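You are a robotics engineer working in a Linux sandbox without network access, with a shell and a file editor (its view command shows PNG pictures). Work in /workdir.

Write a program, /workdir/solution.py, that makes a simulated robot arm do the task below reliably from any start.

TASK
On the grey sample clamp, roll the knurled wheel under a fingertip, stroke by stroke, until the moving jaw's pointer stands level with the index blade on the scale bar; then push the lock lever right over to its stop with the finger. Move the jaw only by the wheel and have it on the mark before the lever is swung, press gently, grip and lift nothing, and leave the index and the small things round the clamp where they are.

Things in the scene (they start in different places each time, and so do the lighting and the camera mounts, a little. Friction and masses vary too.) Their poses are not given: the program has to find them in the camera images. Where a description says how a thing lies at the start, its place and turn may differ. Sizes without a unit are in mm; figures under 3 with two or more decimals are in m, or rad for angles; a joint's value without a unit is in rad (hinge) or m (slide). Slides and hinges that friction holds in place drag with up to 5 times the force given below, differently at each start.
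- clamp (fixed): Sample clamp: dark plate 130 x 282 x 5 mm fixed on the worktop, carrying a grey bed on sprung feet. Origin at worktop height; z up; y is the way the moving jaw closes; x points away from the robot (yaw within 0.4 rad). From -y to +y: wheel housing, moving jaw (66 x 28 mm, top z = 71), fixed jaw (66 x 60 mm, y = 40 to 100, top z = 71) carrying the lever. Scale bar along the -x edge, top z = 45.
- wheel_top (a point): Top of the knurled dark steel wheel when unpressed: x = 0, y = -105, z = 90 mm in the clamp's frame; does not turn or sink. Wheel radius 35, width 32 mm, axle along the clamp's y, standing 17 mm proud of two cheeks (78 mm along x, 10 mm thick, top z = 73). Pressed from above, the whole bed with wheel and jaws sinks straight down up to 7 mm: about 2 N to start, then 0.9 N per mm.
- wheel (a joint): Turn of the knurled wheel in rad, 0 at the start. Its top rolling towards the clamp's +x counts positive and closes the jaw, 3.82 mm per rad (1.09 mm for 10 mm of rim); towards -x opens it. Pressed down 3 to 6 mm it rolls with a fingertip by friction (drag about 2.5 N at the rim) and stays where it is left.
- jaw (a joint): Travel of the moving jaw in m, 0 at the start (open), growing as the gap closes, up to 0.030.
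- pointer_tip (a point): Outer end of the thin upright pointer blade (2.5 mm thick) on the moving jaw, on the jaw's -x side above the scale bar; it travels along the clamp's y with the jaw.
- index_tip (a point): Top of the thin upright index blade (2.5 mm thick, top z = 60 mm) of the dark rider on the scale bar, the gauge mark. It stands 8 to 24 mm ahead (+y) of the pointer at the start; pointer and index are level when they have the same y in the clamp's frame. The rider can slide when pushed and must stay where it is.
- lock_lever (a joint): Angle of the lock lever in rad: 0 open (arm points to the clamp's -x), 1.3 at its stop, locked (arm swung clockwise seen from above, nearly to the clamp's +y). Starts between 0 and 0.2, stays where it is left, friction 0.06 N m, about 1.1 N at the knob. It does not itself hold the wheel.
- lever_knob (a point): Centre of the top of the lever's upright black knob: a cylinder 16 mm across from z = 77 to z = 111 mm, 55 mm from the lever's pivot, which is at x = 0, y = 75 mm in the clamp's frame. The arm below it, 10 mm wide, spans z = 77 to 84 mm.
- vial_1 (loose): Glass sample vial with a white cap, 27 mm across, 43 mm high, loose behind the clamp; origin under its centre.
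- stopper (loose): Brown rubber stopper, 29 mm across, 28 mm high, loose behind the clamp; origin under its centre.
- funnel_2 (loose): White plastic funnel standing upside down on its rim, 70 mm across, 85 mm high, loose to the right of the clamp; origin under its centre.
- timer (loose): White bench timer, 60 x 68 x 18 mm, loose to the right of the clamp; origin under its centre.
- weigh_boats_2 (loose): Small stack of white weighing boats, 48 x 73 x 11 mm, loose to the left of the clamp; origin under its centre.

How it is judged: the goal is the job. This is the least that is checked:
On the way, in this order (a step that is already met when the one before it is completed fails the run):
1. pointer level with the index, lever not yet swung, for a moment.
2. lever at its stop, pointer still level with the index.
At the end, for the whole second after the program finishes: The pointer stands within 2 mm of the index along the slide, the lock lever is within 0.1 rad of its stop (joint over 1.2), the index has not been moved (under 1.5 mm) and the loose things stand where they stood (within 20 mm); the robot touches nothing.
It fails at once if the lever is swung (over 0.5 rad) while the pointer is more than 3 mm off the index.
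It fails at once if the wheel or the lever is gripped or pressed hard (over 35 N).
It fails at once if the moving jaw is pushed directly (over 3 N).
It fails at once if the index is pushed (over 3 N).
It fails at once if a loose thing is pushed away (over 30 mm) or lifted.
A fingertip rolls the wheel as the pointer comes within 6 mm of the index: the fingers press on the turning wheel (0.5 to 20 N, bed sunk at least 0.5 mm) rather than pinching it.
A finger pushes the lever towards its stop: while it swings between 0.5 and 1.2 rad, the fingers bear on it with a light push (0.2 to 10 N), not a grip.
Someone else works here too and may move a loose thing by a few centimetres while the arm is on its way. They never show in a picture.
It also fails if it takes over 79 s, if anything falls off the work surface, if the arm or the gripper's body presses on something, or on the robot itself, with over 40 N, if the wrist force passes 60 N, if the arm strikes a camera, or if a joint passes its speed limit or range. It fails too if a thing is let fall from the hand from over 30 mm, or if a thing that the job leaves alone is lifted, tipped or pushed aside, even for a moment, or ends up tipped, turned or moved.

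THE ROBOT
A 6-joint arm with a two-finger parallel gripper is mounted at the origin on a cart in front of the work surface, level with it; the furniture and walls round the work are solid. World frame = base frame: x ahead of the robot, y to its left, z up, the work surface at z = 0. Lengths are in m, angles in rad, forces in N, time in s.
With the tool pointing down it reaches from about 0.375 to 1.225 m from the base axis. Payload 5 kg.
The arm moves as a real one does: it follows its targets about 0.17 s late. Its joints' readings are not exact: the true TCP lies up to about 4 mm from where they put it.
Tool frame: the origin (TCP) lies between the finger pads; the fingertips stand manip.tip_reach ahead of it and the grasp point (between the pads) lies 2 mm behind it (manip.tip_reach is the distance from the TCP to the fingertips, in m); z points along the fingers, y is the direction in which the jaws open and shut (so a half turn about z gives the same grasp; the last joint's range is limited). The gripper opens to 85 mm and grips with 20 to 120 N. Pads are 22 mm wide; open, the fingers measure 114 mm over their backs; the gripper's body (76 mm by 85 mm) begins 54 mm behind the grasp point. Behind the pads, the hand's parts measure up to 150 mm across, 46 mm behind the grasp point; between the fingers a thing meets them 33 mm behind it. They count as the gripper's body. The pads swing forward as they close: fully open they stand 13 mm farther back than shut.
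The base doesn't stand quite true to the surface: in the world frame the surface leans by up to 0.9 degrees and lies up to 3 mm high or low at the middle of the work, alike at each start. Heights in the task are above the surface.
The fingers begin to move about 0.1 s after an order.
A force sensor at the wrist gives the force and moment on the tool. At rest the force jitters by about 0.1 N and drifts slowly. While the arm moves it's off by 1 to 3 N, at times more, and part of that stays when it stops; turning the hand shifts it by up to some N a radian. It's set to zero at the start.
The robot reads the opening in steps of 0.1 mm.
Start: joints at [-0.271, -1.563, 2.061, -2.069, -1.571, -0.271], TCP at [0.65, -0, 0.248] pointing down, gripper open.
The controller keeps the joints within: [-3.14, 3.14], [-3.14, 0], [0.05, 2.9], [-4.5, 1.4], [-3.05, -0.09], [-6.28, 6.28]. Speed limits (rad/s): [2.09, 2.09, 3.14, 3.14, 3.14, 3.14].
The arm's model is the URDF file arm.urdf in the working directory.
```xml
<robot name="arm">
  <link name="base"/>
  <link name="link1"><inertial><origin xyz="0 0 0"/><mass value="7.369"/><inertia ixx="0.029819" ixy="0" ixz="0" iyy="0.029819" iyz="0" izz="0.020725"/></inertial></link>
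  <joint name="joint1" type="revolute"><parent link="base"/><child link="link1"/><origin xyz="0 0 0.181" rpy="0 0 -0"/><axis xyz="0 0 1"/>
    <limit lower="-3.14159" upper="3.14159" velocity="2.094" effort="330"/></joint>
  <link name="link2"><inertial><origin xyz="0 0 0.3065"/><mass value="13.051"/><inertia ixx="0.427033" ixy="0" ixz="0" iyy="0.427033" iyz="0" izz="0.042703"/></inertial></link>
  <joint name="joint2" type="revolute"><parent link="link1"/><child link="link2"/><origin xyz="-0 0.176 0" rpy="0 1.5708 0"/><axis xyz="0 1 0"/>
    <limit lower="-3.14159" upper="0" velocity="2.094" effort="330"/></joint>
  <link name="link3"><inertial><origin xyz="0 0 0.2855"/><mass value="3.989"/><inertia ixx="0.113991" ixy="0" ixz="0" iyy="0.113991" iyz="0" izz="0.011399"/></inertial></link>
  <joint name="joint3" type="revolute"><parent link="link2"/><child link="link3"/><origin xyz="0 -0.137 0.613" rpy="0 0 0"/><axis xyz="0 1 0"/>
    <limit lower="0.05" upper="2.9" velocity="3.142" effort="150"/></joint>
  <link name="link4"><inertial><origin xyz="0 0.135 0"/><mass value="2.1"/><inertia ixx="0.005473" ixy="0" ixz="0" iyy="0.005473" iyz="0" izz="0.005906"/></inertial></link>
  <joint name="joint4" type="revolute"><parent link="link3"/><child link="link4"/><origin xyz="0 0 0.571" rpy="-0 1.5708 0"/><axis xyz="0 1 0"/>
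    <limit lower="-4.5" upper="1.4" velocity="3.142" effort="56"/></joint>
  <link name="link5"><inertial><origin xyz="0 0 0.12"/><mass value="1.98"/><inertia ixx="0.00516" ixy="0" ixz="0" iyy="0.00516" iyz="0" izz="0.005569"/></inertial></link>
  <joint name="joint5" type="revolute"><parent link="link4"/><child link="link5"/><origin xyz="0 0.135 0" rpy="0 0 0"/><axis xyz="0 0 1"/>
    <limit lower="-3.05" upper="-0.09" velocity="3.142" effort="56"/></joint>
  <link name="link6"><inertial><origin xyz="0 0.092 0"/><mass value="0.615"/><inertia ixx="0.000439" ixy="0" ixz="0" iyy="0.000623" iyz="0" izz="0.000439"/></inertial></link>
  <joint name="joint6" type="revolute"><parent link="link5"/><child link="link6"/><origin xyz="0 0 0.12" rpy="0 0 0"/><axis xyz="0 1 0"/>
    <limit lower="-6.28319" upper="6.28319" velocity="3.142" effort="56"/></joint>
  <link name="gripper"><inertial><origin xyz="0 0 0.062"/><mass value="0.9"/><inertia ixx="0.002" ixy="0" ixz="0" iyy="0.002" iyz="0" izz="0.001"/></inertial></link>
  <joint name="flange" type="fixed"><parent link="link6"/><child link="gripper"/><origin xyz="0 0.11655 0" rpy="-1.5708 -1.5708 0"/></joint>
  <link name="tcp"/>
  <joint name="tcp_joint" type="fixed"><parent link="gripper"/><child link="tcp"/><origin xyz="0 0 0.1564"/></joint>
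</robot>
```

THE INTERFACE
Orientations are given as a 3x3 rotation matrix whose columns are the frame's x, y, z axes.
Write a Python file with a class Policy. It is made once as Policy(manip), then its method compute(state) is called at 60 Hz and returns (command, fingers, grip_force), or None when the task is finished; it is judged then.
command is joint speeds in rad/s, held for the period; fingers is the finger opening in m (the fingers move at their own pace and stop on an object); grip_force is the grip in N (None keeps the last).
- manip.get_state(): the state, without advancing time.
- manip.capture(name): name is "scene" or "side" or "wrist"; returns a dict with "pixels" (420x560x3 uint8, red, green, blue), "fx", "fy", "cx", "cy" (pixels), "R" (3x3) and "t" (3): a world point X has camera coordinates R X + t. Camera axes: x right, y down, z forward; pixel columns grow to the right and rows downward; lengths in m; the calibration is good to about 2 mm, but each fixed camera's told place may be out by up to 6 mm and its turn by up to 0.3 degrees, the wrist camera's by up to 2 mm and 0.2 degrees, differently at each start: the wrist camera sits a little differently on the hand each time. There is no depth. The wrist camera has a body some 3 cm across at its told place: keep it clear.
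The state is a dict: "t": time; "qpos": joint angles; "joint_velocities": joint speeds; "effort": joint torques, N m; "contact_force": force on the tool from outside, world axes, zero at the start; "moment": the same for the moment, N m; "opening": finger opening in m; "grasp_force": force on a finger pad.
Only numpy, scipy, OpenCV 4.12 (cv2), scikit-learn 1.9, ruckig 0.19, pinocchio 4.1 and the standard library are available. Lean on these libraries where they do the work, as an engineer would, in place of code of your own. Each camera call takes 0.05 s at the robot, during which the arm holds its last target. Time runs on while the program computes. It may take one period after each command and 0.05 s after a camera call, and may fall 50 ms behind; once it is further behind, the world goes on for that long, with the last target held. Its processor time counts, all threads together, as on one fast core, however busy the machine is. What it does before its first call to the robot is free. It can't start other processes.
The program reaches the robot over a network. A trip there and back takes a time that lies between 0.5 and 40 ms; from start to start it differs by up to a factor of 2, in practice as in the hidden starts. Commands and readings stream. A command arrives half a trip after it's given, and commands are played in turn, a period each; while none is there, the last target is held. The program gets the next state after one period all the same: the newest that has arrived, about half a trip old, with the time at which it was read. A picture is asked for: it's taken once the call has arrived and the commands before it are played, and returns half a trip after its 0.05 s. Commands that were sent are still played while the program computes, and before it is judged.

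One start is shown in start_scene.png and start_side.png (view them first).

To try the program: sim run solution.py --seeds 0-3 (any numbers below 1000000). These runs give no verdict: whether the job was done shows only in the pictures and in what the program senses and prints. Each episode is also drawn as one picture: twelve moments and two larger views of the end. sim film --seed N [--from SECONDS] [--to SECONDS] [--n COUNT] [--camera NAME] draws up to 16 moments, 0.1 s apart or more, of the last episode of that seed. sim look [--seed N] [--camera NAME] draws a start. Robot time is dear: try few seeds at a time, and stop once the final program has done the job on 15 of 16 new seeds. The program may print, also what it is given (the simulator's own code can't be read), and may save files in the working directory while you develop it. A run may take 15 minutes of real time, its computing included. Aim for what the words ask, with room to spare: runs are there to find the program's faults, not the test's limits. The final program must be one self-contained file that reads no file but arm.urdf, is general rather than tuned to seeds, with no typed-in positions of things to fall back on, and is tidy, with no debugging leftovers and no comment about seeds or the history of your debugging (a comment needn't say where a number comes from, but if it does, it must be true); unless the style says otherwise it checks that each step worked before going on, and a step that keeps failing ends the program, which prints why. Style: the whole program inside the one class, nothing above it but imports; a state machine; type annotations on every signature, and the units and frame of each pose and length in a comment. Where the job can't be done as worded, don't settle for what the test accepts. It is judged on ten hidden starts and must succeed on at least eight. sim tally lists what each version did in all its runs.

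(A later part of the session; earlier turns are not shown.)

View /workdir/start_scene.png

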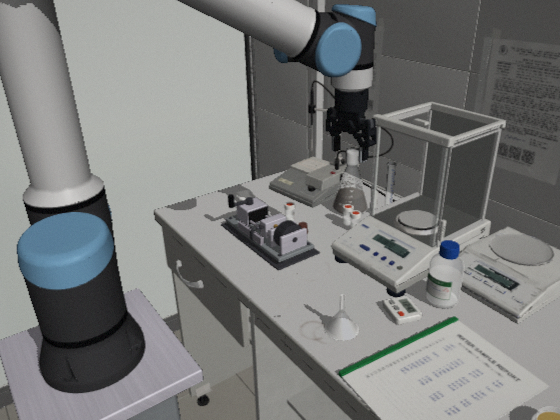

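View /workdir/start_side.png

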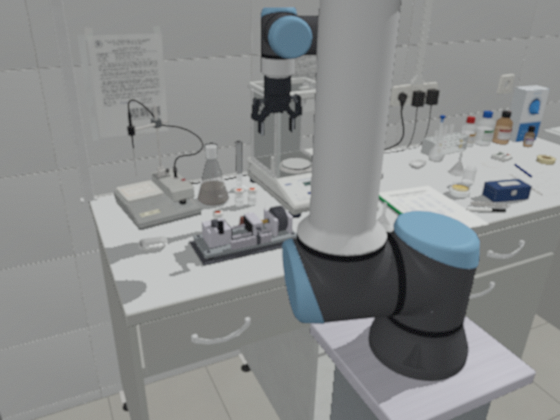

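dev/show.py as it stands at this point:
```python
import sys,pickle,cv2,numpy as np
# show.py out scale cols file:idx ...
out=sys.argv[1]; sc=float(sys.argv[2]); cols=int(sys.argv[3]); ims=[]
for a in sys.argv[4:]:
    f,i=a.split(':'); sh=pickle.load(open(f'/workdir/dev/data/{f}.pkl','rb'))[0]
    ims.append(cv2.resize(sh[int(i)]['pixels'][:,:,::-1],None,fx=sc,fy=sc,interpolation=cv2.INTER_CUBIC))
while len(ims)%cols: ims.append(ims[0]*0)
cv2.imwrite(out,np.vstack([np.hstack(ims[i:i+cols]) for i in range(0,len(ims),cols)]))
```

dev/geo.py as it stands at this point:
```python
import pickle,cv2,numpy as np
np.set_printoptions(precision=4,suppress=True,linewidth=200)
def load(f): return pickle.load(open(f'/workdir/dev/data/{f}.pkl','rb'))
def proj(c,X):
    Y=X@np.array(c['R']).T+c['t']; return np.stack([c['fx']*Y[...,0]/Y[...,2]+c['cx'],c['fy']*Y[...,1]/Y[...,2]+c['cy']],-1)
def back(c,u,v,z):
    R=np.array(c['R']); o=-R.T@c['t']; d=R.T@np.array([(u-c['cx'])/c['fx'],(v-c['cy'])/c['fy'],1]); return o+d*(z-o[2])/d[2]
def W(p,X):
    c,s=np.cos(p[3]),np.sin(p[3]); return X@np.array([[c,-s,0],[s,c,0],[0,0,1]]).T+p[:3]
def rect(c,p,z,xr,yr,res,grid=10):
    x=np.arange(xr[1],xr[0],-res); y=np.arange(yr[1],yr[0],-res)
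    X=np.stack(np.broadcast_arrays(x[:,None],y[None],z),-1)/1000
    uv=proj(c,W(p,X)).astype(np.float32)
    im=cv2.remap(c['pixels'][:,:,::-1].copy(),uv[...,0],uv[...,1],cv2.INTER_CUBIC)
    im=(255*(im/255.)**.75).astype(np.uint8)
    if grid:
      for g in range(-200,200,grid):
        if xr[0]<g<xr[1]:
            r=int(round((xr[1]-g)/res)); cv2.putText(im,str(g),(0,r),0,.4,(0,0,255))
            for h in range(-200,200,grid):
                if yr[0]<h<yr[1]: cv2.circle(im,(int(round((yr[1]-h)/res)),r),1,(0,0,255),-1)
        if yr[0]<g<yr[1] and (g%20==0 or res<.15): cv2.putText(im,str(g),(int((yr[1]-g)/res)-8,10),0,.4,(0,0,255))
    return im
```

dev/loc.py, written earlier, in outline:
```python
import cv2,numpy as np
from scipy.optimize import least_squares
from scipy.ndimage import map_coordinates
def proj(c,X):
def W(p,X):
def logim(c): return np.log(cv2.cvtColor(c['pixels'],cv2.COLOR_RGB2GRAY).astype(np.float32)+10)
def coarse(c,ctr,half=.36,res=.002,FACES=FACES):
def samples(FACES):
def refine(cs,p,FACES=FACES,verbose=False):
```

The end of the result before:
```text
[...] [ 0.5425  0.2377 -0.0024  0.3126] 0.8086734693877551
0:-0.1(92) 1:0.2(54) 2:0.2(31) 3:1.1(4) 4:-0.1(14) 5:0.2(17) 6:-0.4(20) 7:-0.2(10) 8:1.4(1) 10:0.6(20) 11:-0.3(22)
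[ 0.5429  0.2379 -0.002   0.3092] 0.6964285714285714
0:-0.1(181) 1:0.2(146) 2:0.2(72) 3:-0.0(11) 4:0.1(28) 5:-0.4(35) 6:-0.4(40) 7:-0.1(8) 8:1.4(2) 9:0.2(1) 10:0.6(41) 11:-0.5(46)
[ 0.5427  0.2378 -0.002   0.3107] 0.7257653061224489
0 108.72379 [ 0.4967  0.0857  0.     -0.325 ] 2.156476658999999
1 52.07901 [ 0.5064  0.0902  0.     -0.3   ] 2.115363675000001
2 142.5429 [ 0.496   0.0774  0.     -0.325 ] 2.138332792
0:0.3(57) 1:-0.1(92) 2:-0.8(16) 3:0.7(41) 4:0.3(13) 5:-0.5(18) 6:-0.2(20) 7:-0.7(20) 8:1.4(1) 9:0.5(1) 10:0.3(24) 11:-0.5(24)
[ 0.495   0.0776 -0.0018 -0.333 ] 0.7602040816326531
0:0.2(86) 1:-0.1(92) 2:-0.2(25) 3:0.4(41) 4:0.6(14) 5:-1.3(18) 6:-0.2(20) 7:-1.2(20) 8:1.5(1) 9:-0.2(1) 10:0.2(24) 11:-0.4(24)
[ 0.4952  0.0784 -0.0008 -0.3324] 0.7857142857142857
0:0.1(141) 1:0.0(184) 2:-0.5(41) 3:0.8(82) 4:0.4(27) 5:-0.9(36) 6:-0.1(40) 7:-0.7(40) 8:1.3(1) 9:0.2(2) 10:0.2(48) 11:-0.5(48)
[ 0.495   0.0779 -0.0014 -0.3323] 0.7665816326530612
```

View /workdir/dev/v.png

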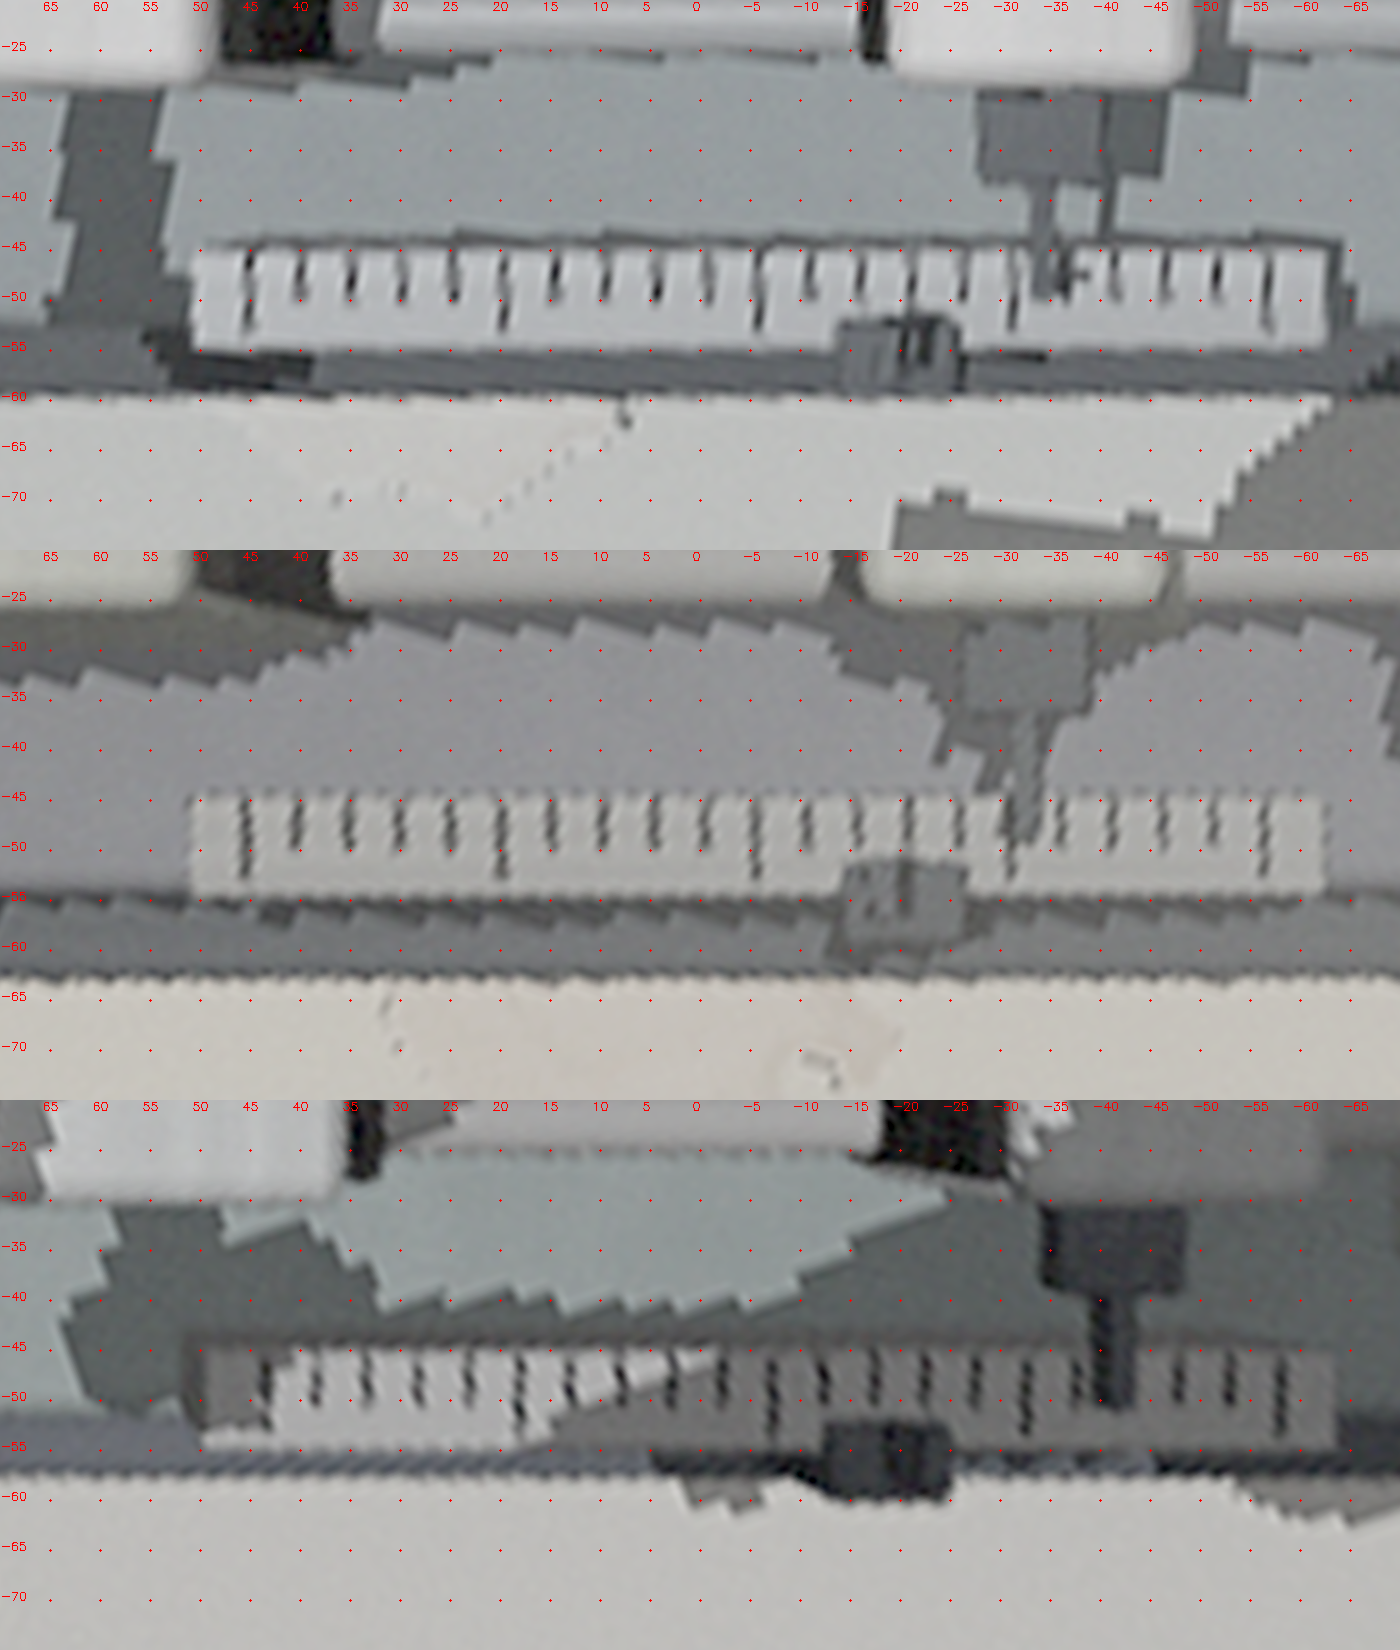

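```bash
cd /workdir && cat dev/base.py dev/loc.py > dev/p2.py; cat >> dev/p2.py <<'E'
class Policy(Base):
    TAG='b'
    def at(s,x,y,z,tilt=0,dy=0):
        T=s.down(W(s.p,np.array([x,y,z])),s.p[3]+dy,tilt); T.translation=T.translation-T.rotation[:,2]*.017; return T
    def force(s,t=.25):
        F=[]
        for i in range(int(t*60)): F.append(s.st['contact_force']); yield s.q
        return np.mean(F,0)
    def run(s):
        s.shot('scene'); s.shot('side')
        yield from s.move(s.down([0.50,0.15,0.30]),1.3); yield from s.wait(.5); c=s.shot()
        sc,p=coarse(c,np.array([.53,.15]),half=.2); s.p,q=refine([c],p); print(s.p,q)
        for a in [(-.105,-.025,.125,0),(-.15,-.025,.10,0),(-.13,-.025,.10,-.45),(-.15,-.025,.09,-.8)]:
            yield from s.move(s.at(*a),1.3); yield from s.wait(.5); s.shot()
        s.p,q=refine(s.shots[2:4],s.p); print(s.p,q)
        yield from s.move(s.at(-.12,-.05,.13),1.3)
        yield from s.move(s.at(0,-.105,.125),1.0)
        yield from s.move(s.at(0,-.105,.098),.6); yield from s.wait(.4); s.shot()
        F0=yield from s.force(); z=.098; print('F0',F0)
        while z>.078:
            z-=.006/60; yield s.ik(s.at(0,-.105,z),s.q)
            if s.st['contact_force'][2]-F0[2]>5.: break
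        yield from s.wait(.4); F=yield from s.force(); print(z,F-F0); s.shot()
        z0=z+(F[2]-F0[2]-2)/900; print('z0',z0)
        for depth,dur in ((.0045,1.2),(.0045,.7),(.006,.7)):
            yield from s.move(s.at(0,-.105,z0+.005),.3) if depth<0 else ()
            T=s.fk(s.q); T.translation[2]+=.01
            yield from s.move(T,.3)
            yield from s.move(s.at(-.015,-.105,z0+.005),.5)
            yield from s.move(s.at(-.015,-.105,z0-depth),.5); yield from s.wait(.3)
            yield from s.move(s.at(.015,-.105,z0-depth),dur); yield from s.wait(.3); s.shot()
        yield from s.move(s.at(.015,-.105,.125),.6)
        yield from s.move(s.at(-.105,-.025,.125),1.2); yield from s.wait(.5); s.shot()
E
sim run dev/p2.py --seeds 1; python3 dev/show.py dev/v.png 1.3 2 b_0:3 b_0:4 b_0:5 b_0:6 b_0:8 b_0:12
```

View /workdir/dev/v.png

```text
seed 1: stopped at 9.44 s: the arm or the gripper's body pressed on something with over 40 N (9.44 s, 0.99 s of it while the program computed)
  peaks (forces smoothed over 0.04 s; joint_speed as a share of its limit): {'wrist_N': 6.99, 'joint_speed': 0.42}
  printed:
    [ 0.5425  0.2377 -0.0024  0.3126] 0.8035714285714286
seed 1 drawn, picture: /workdir/pics/film_5_1.png
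1 run
Traceback (most recent call last):
  File "/workdir/dev/show.py", line 5, in <module>
    f,i=a.split(':'); sh=pickle.load(open(f'/workdir/dev/data/{f}.pkl','rb'))[0]
                                     ~~~~^^^^^^^^^^^^^^^^^^^^^^^^^^^^^^^^^^^
FileNotFoundError: [Errno 2] No such file or directory: '/workdir/dev/data/b_0.pkl'
```

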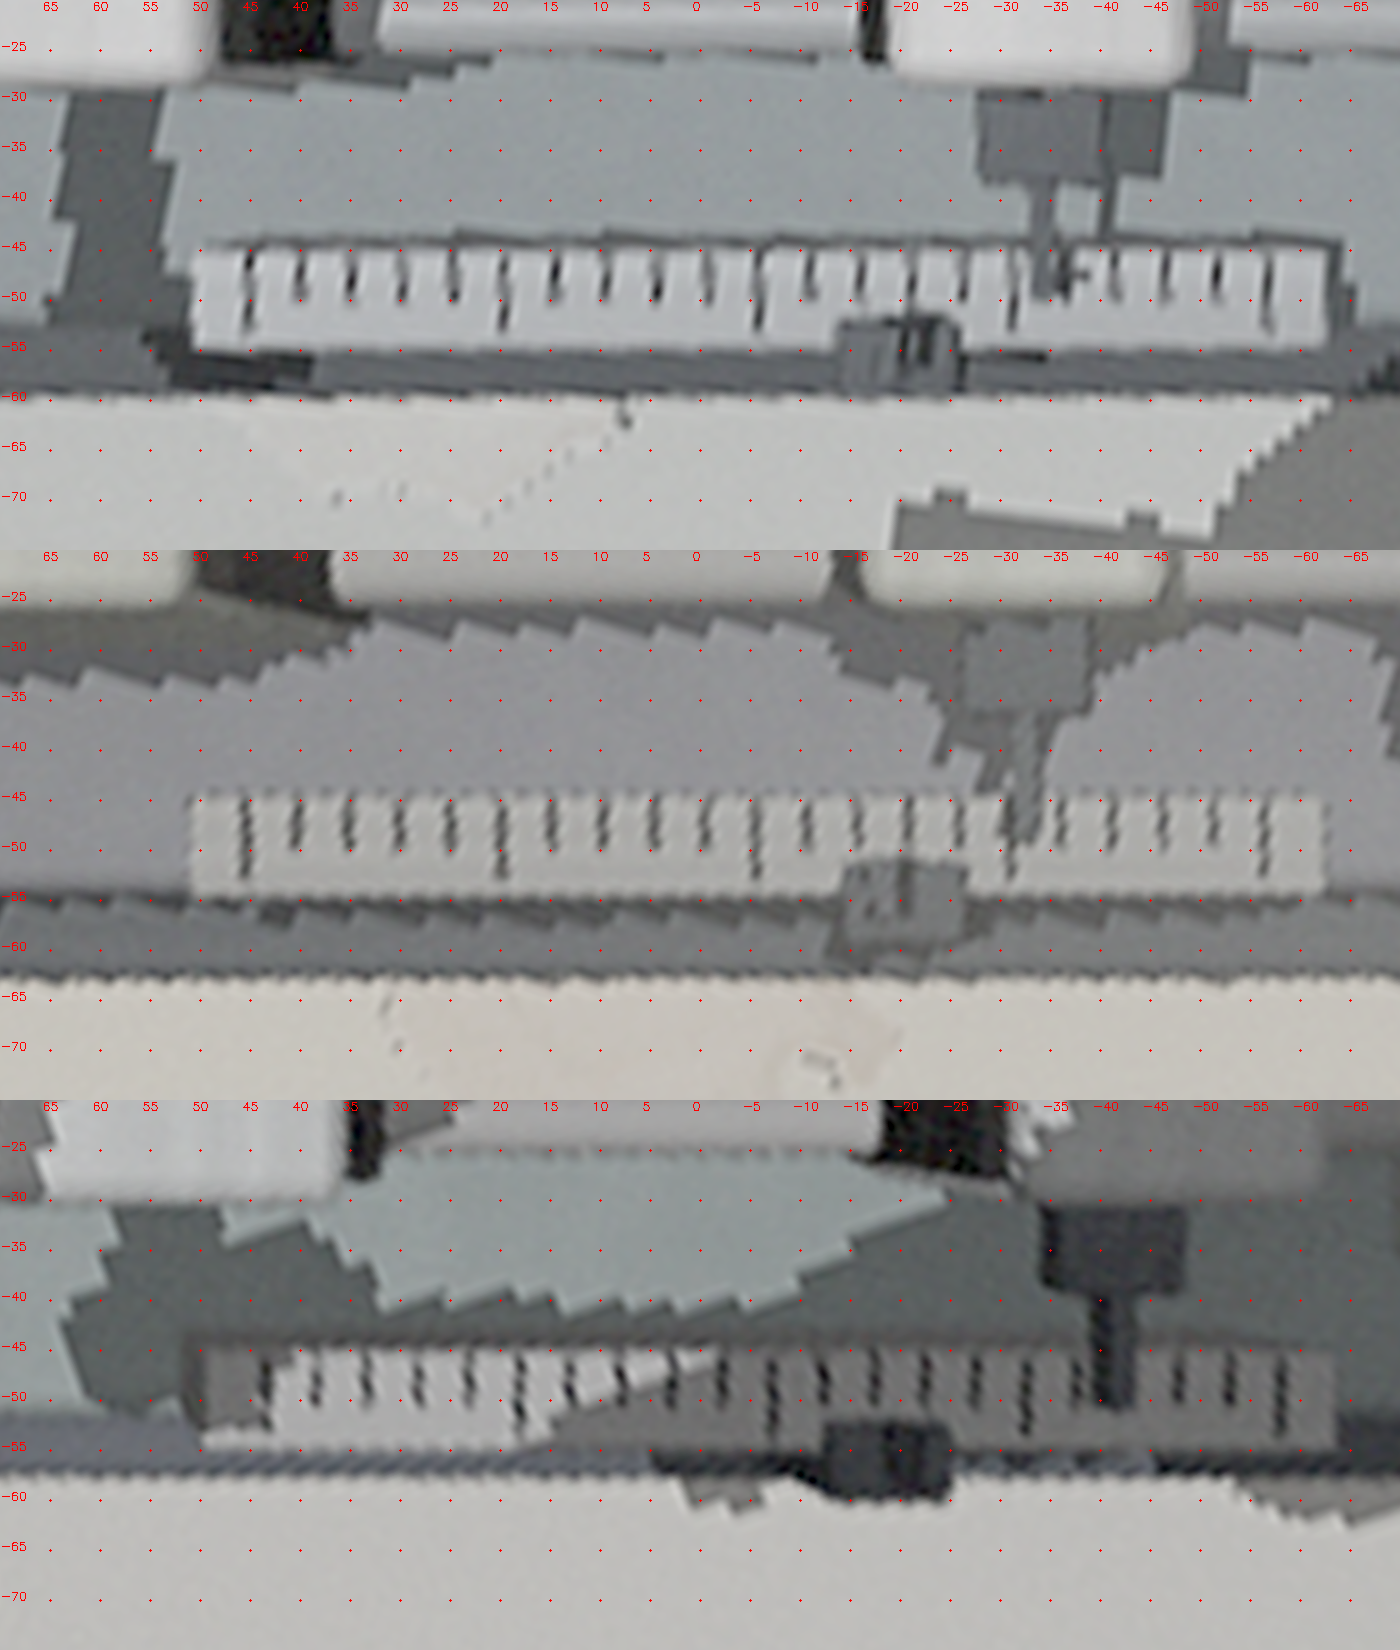

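View /workdir/pics/film_5_1.png

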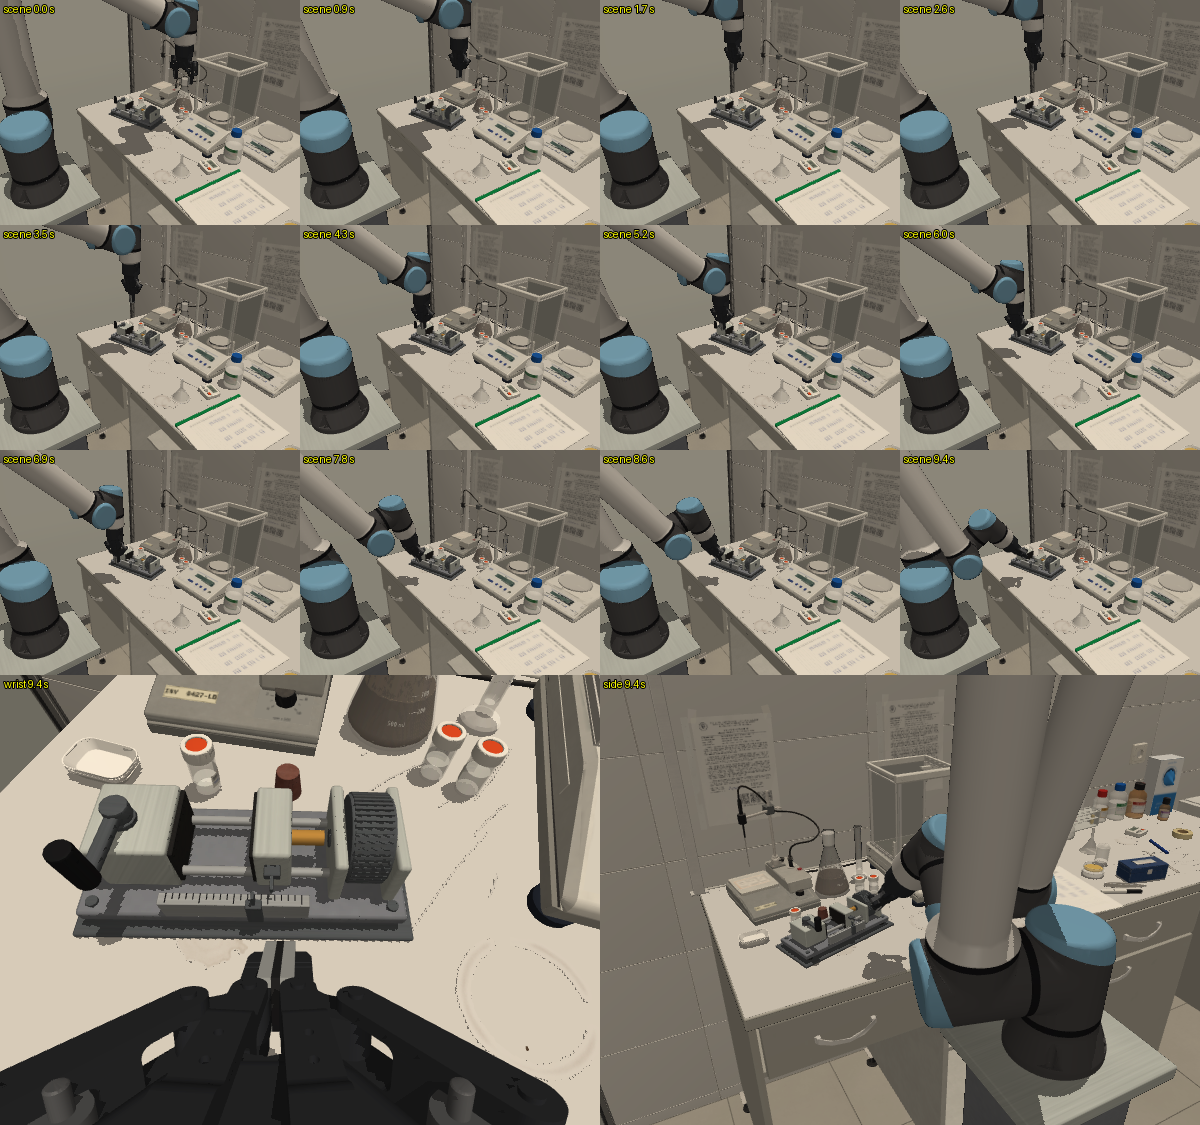

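```bash
cd /workdir && python3 - <<'E'
s=open('dev/p2.py').read()
s=s.replace("s.p[3]+dy,tilt)","s.p[3]+np.pi,tilt)")
s=s.replace("""        yield from s.move(s.down([0.50,0.15,0.30]),1.3); yield from s.wait(.5); c=s.shot()
""","""        yield from s.move(s.down([0.55,0.15,0.30],1.5),1.3)
        yield from s.move(s.down([0.63,0.15,0.30],np.pi),1.3); yield from s.wait(.5); c=s.shot()
""")
s=s.replace("[(-.105,-.025,.125,0),(-.15,-.025,.10,0),(-.13,-.025,.10,-.45),(-.15,-.025,.09,-.8)]","[(.016,-.025,.105,0),(-.035,-.025,.105,0),(-.02,-.025,.105,.3),(.03,-.025,.105,-.3)]")
s=s.replace("s.at(-.12,-.05,.13),1.3","s.at(0,-.05,.13),1.").replace("s.at(-.105,-.025,.125),1.2","s.at(.016,-.025,.105),1.2")
open('dev/p2.py','w').write(s)
E
sim run dev/p2.py --seeds 1 && python3 dev/show.py dev/v.png 1.3 2 b_0:2 b_0:3 b_0:4 b_0:5 b_0:6 b_0:8 b_0:11 b_0:12
```

View /workdir/dev/v.png

```text
seed 1: ran (29.72 s, 1.05 s of it while the program computed)
  peaks (forces smoothed over 0.04 s; joint_speed as a share of its limit): {'wrist_N': 8.4, 'joint_speed': 0.71}
  printed:
    [ 0.5481  0.2353 -0.0029  0.3131] 0.7882653061224489
    [ 0.5482  0.2361 -0.0007  0.3124] 0.6135204081632653
    F0 [-4.4853  4.56   -0.0046]
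    0.08679999999999968 [-2.9923  0.1224  5.6699]
    z0 0.09087764309402914
    saved b 0
seed 1 drawn, picture: /workdir/pics/film_6_1.png
1 run
```

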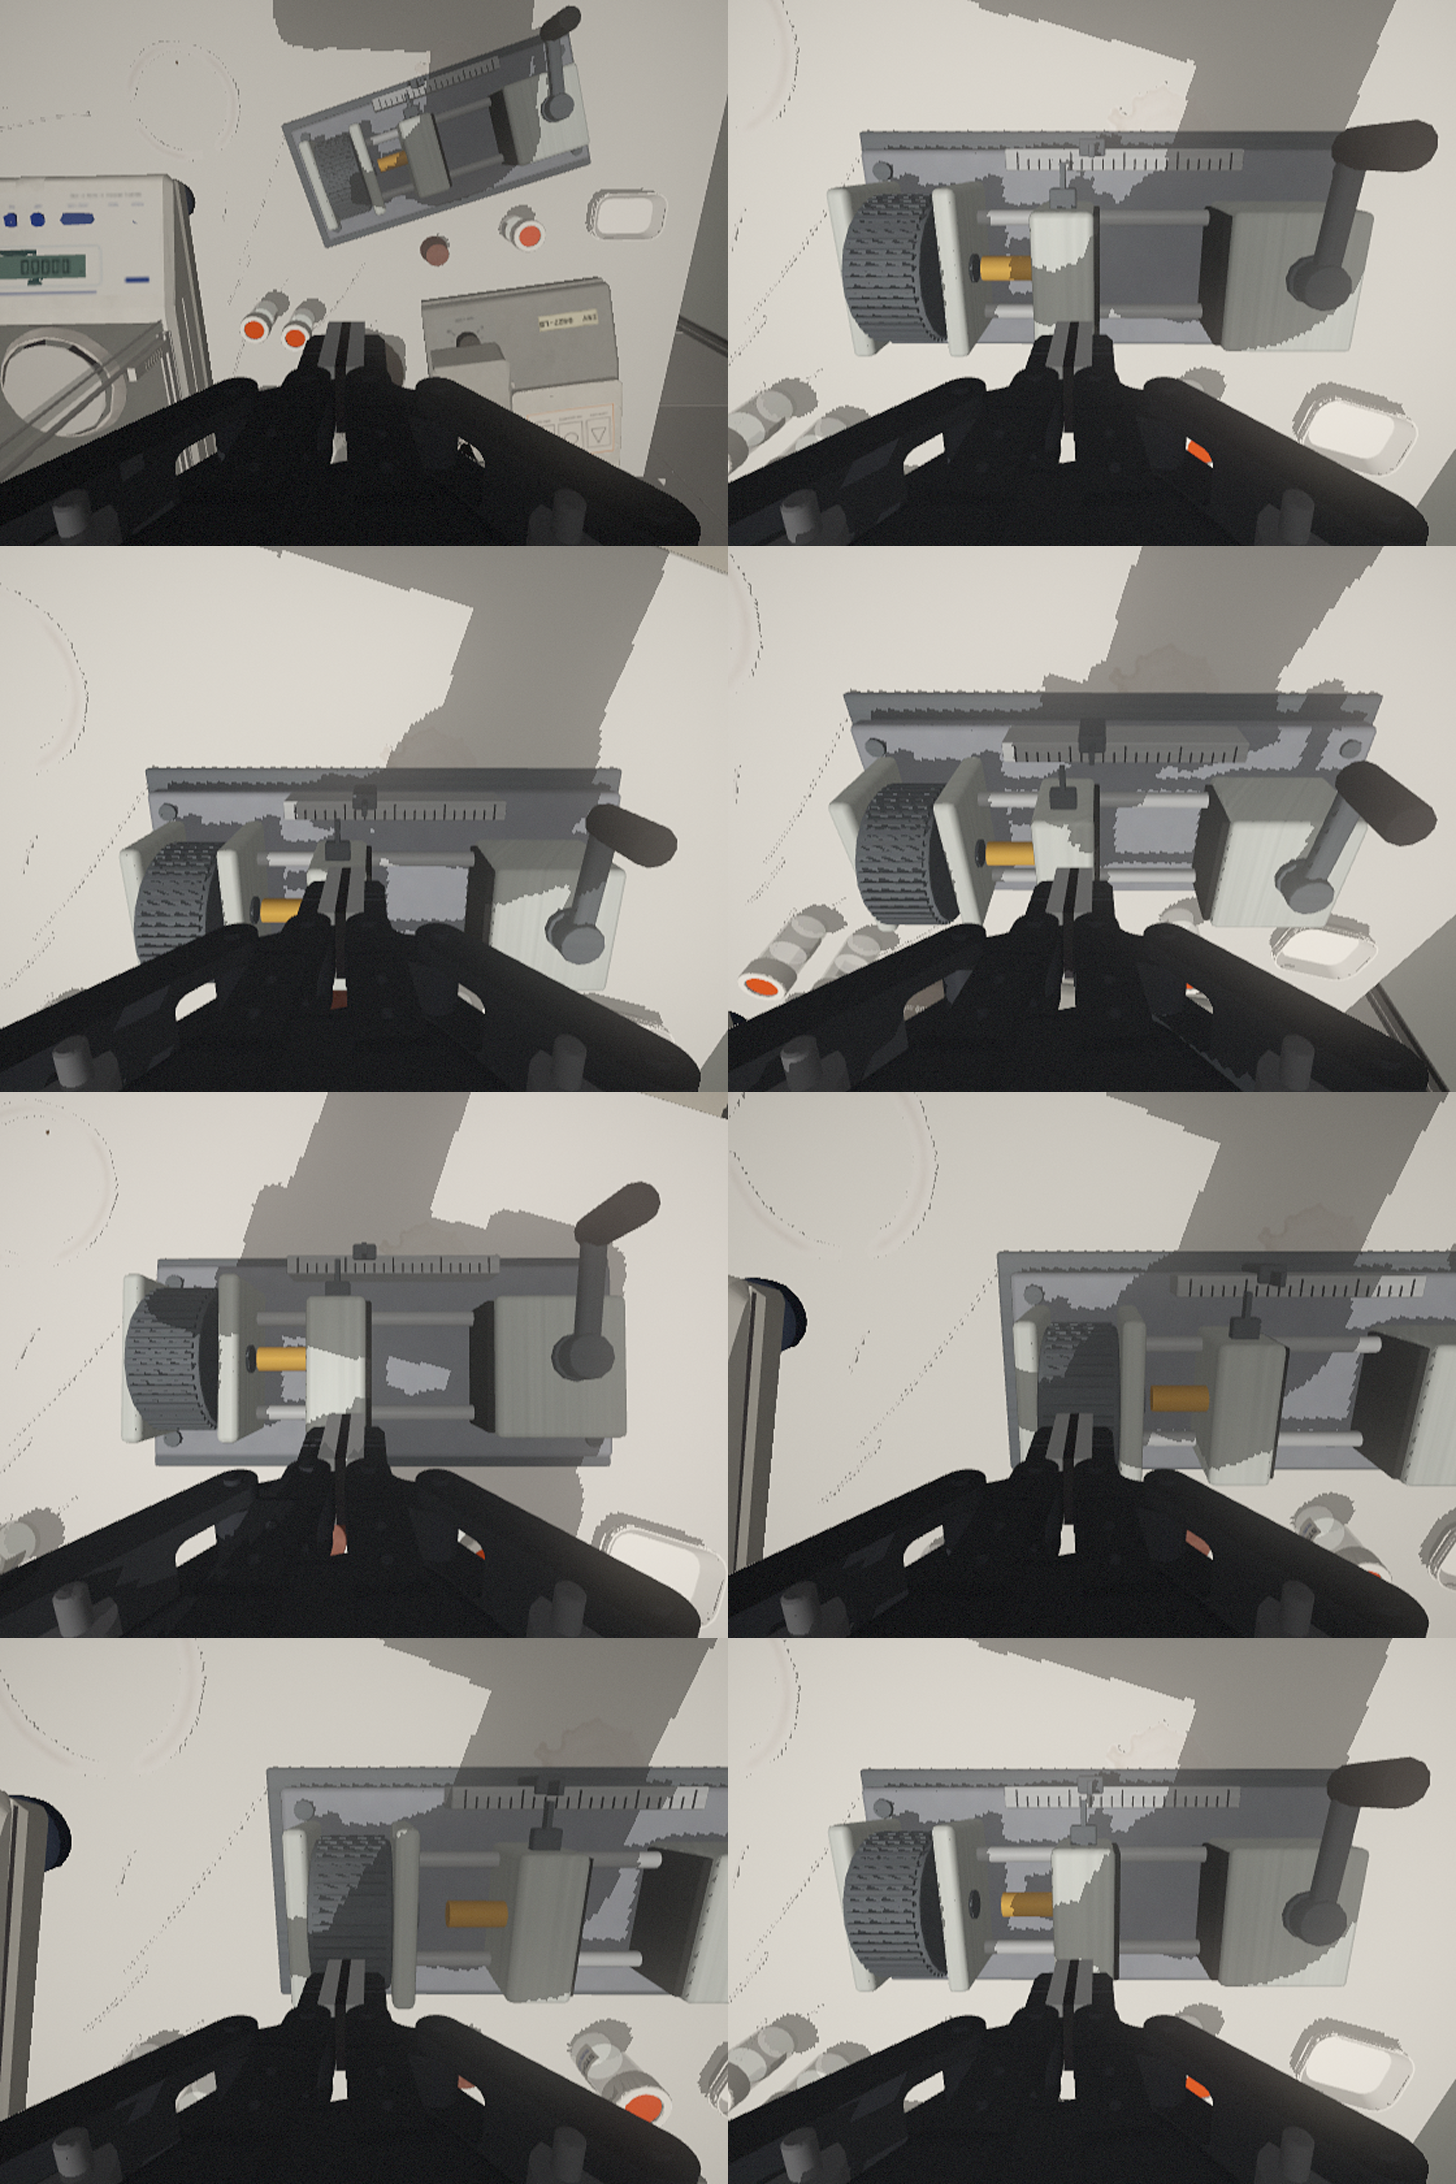

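```bash
cd /workdir && python3 -c "import matplotlib" ; cat > dev/plot.py <<'E'
import cv2,numpy as np
def plot(t,rows,fn,Wd=1500,H=260):
    out=[]
    for name,Y in rows:
        Y=np.atleast_2d(Y.T).T; im=np.full((H,Wd,3),255,np.uint8); lo,hi=Y.min(),Y.max()+1e-9
        for v in np.linspace(lo,hi,6):
            r=int(H-10-(v-lo)/(hi-lo)*(H-20)); cv2.line(im,(0,r),(Wd,r),(220,220,220)); cv2.putText(im,f'{v:.1f}',(0,r),0,.4,(0,0,0))
        for s in np.arange(np.ceil(t[0]),t[-1]):
            c=int((s-t[0])/(t[-1]-t[0])*Wd); cv2.line(im,(c,0),(c,H),(220,220,220)); cv2.putText(im,f'{s:.0f}',(c,H-2),0,.4,(0,0,0))
        for k in range(Y.shape[1]):
            P=np.c_[(t-t[0])/(t[-1]-t[0])*Wd,H-10-(Y[:,k]-lo)/(hi-lo)*(H-20)].astype(np.int32)
            cv2.polylines(im,[P],False,[(0,0,255),(0,160,0),(255,0,0),(0,0,0)][k],1,cv2.LINE_AA)
        cv2.putText(im,name,(60,15),0,.5,(0,0,0)); out.append(im)
    cv2.imwrite(fn,np.vstack(out))
E
python3 - <<'E'
import sys,time; sys.path.insert(0,'dev')
from geo import *
from plot import plot
import loc
sh,L=load('b_0'); p=np.array([0.5482,0.2361,-0.0007,0.3124])
L=L[(L[:,0]>14)&(L[:,0]<27.5)]
loc_=lambda X:W(np.r_[0,0,0,-p[3]],X)
A=loc_(L[:,1:4]-p[:3])*1000;B=loc_(L[:,4:7]-p[:3])*1000
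plot(L[:,0],[('x',np.c_[A[:,0],B[:,0]]),('z',np.clip(np.c_[A[:,2],B[:,2]]-17,0,100)),('F',loc_(L[:,7:10]-[-4.4853,4.56,0]))],'dev/f.png',H=320)
ims=[]
for i in (3,4,5,6,12):
    p2,q=loc.refine([sh[i]],p,verbose=True); print(p2,q)
    ims.append(rect(sh[i],p,45,(-70,-25),(-65,20),.125,5))
ims.append(rect(sh[8],p,41,(-70,-25),(-65,20),.125,5))
cv2.imwrite('dev/v.png',np.vstack([np.hstack(ims[i:i+2]) for i in (0,2,4)]))
E
```

View /workdir/dev/v.png

View /workdir/dev/f.png

```text
0:0.1(91) 1:0.1(57) 2:-0.4(13) 4:-0.0(13) 6:-0.2(20) 7:-0.2(2) 8:0.7(1) 10:1.0(23) 11:-0.0(24)
[ 0.5486  0.2366 -0.0013  0.3119] 0.5714285714285714
0:-0.0(92) 1:0.3(21) 2:-0.1(20) 3:0.1(20) 4:-0.2(5) 5:-0.1(6) 6:-1.1(1) 8:-1.7(1) 9:0.1(1) 10:0.5(17) 11:-0.3(19)
[0.5476 0.2379 0.0019 0.3114] 0.44387755102040816
0:-0.0(92) 1:0.4(4) 2:-0.3(11) 3:0.4(14) 4:0.6(12) 5:0.7(5) 6:-0.3(20) 7:0.5(2) 9:-0.7(1) 10:0.6(22) 11:-0.1(24)
[ 0.5481  0.2366 -0.0006  0.3085] 0.4744897959183674
0:-0.1(59) 1:0.8(81) 2:0.1(14) 3:0.0(16) 4:-0.3(13) 5:-0.5(16) 6:-0.3(20) 8:0.8(1) 9:0.2(1) 10:0.9(24) 11:-0.1(23)
[ 0.5485  0.2366 -0.002   0.3147] 0.5892857142857143
0:-0.1(90) 1:0.3(54) 2:-0.2(12) 3:0.8(10) 4:-0.1(10) 5:-1.9(1) 6:-0.5(20) 7:-0.9(3) 8:1.2(1) 10:1.0(23) 11:-0.0(24)
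[ 0.5484  0.2367 -0.0006  0.3112] 0.5739795918367347
Traceback (most recent call last):
  File "<string>", line 1, in <module>
    import matplotlib
ModuleNotFoundError: No module named 'matplotlib'
```

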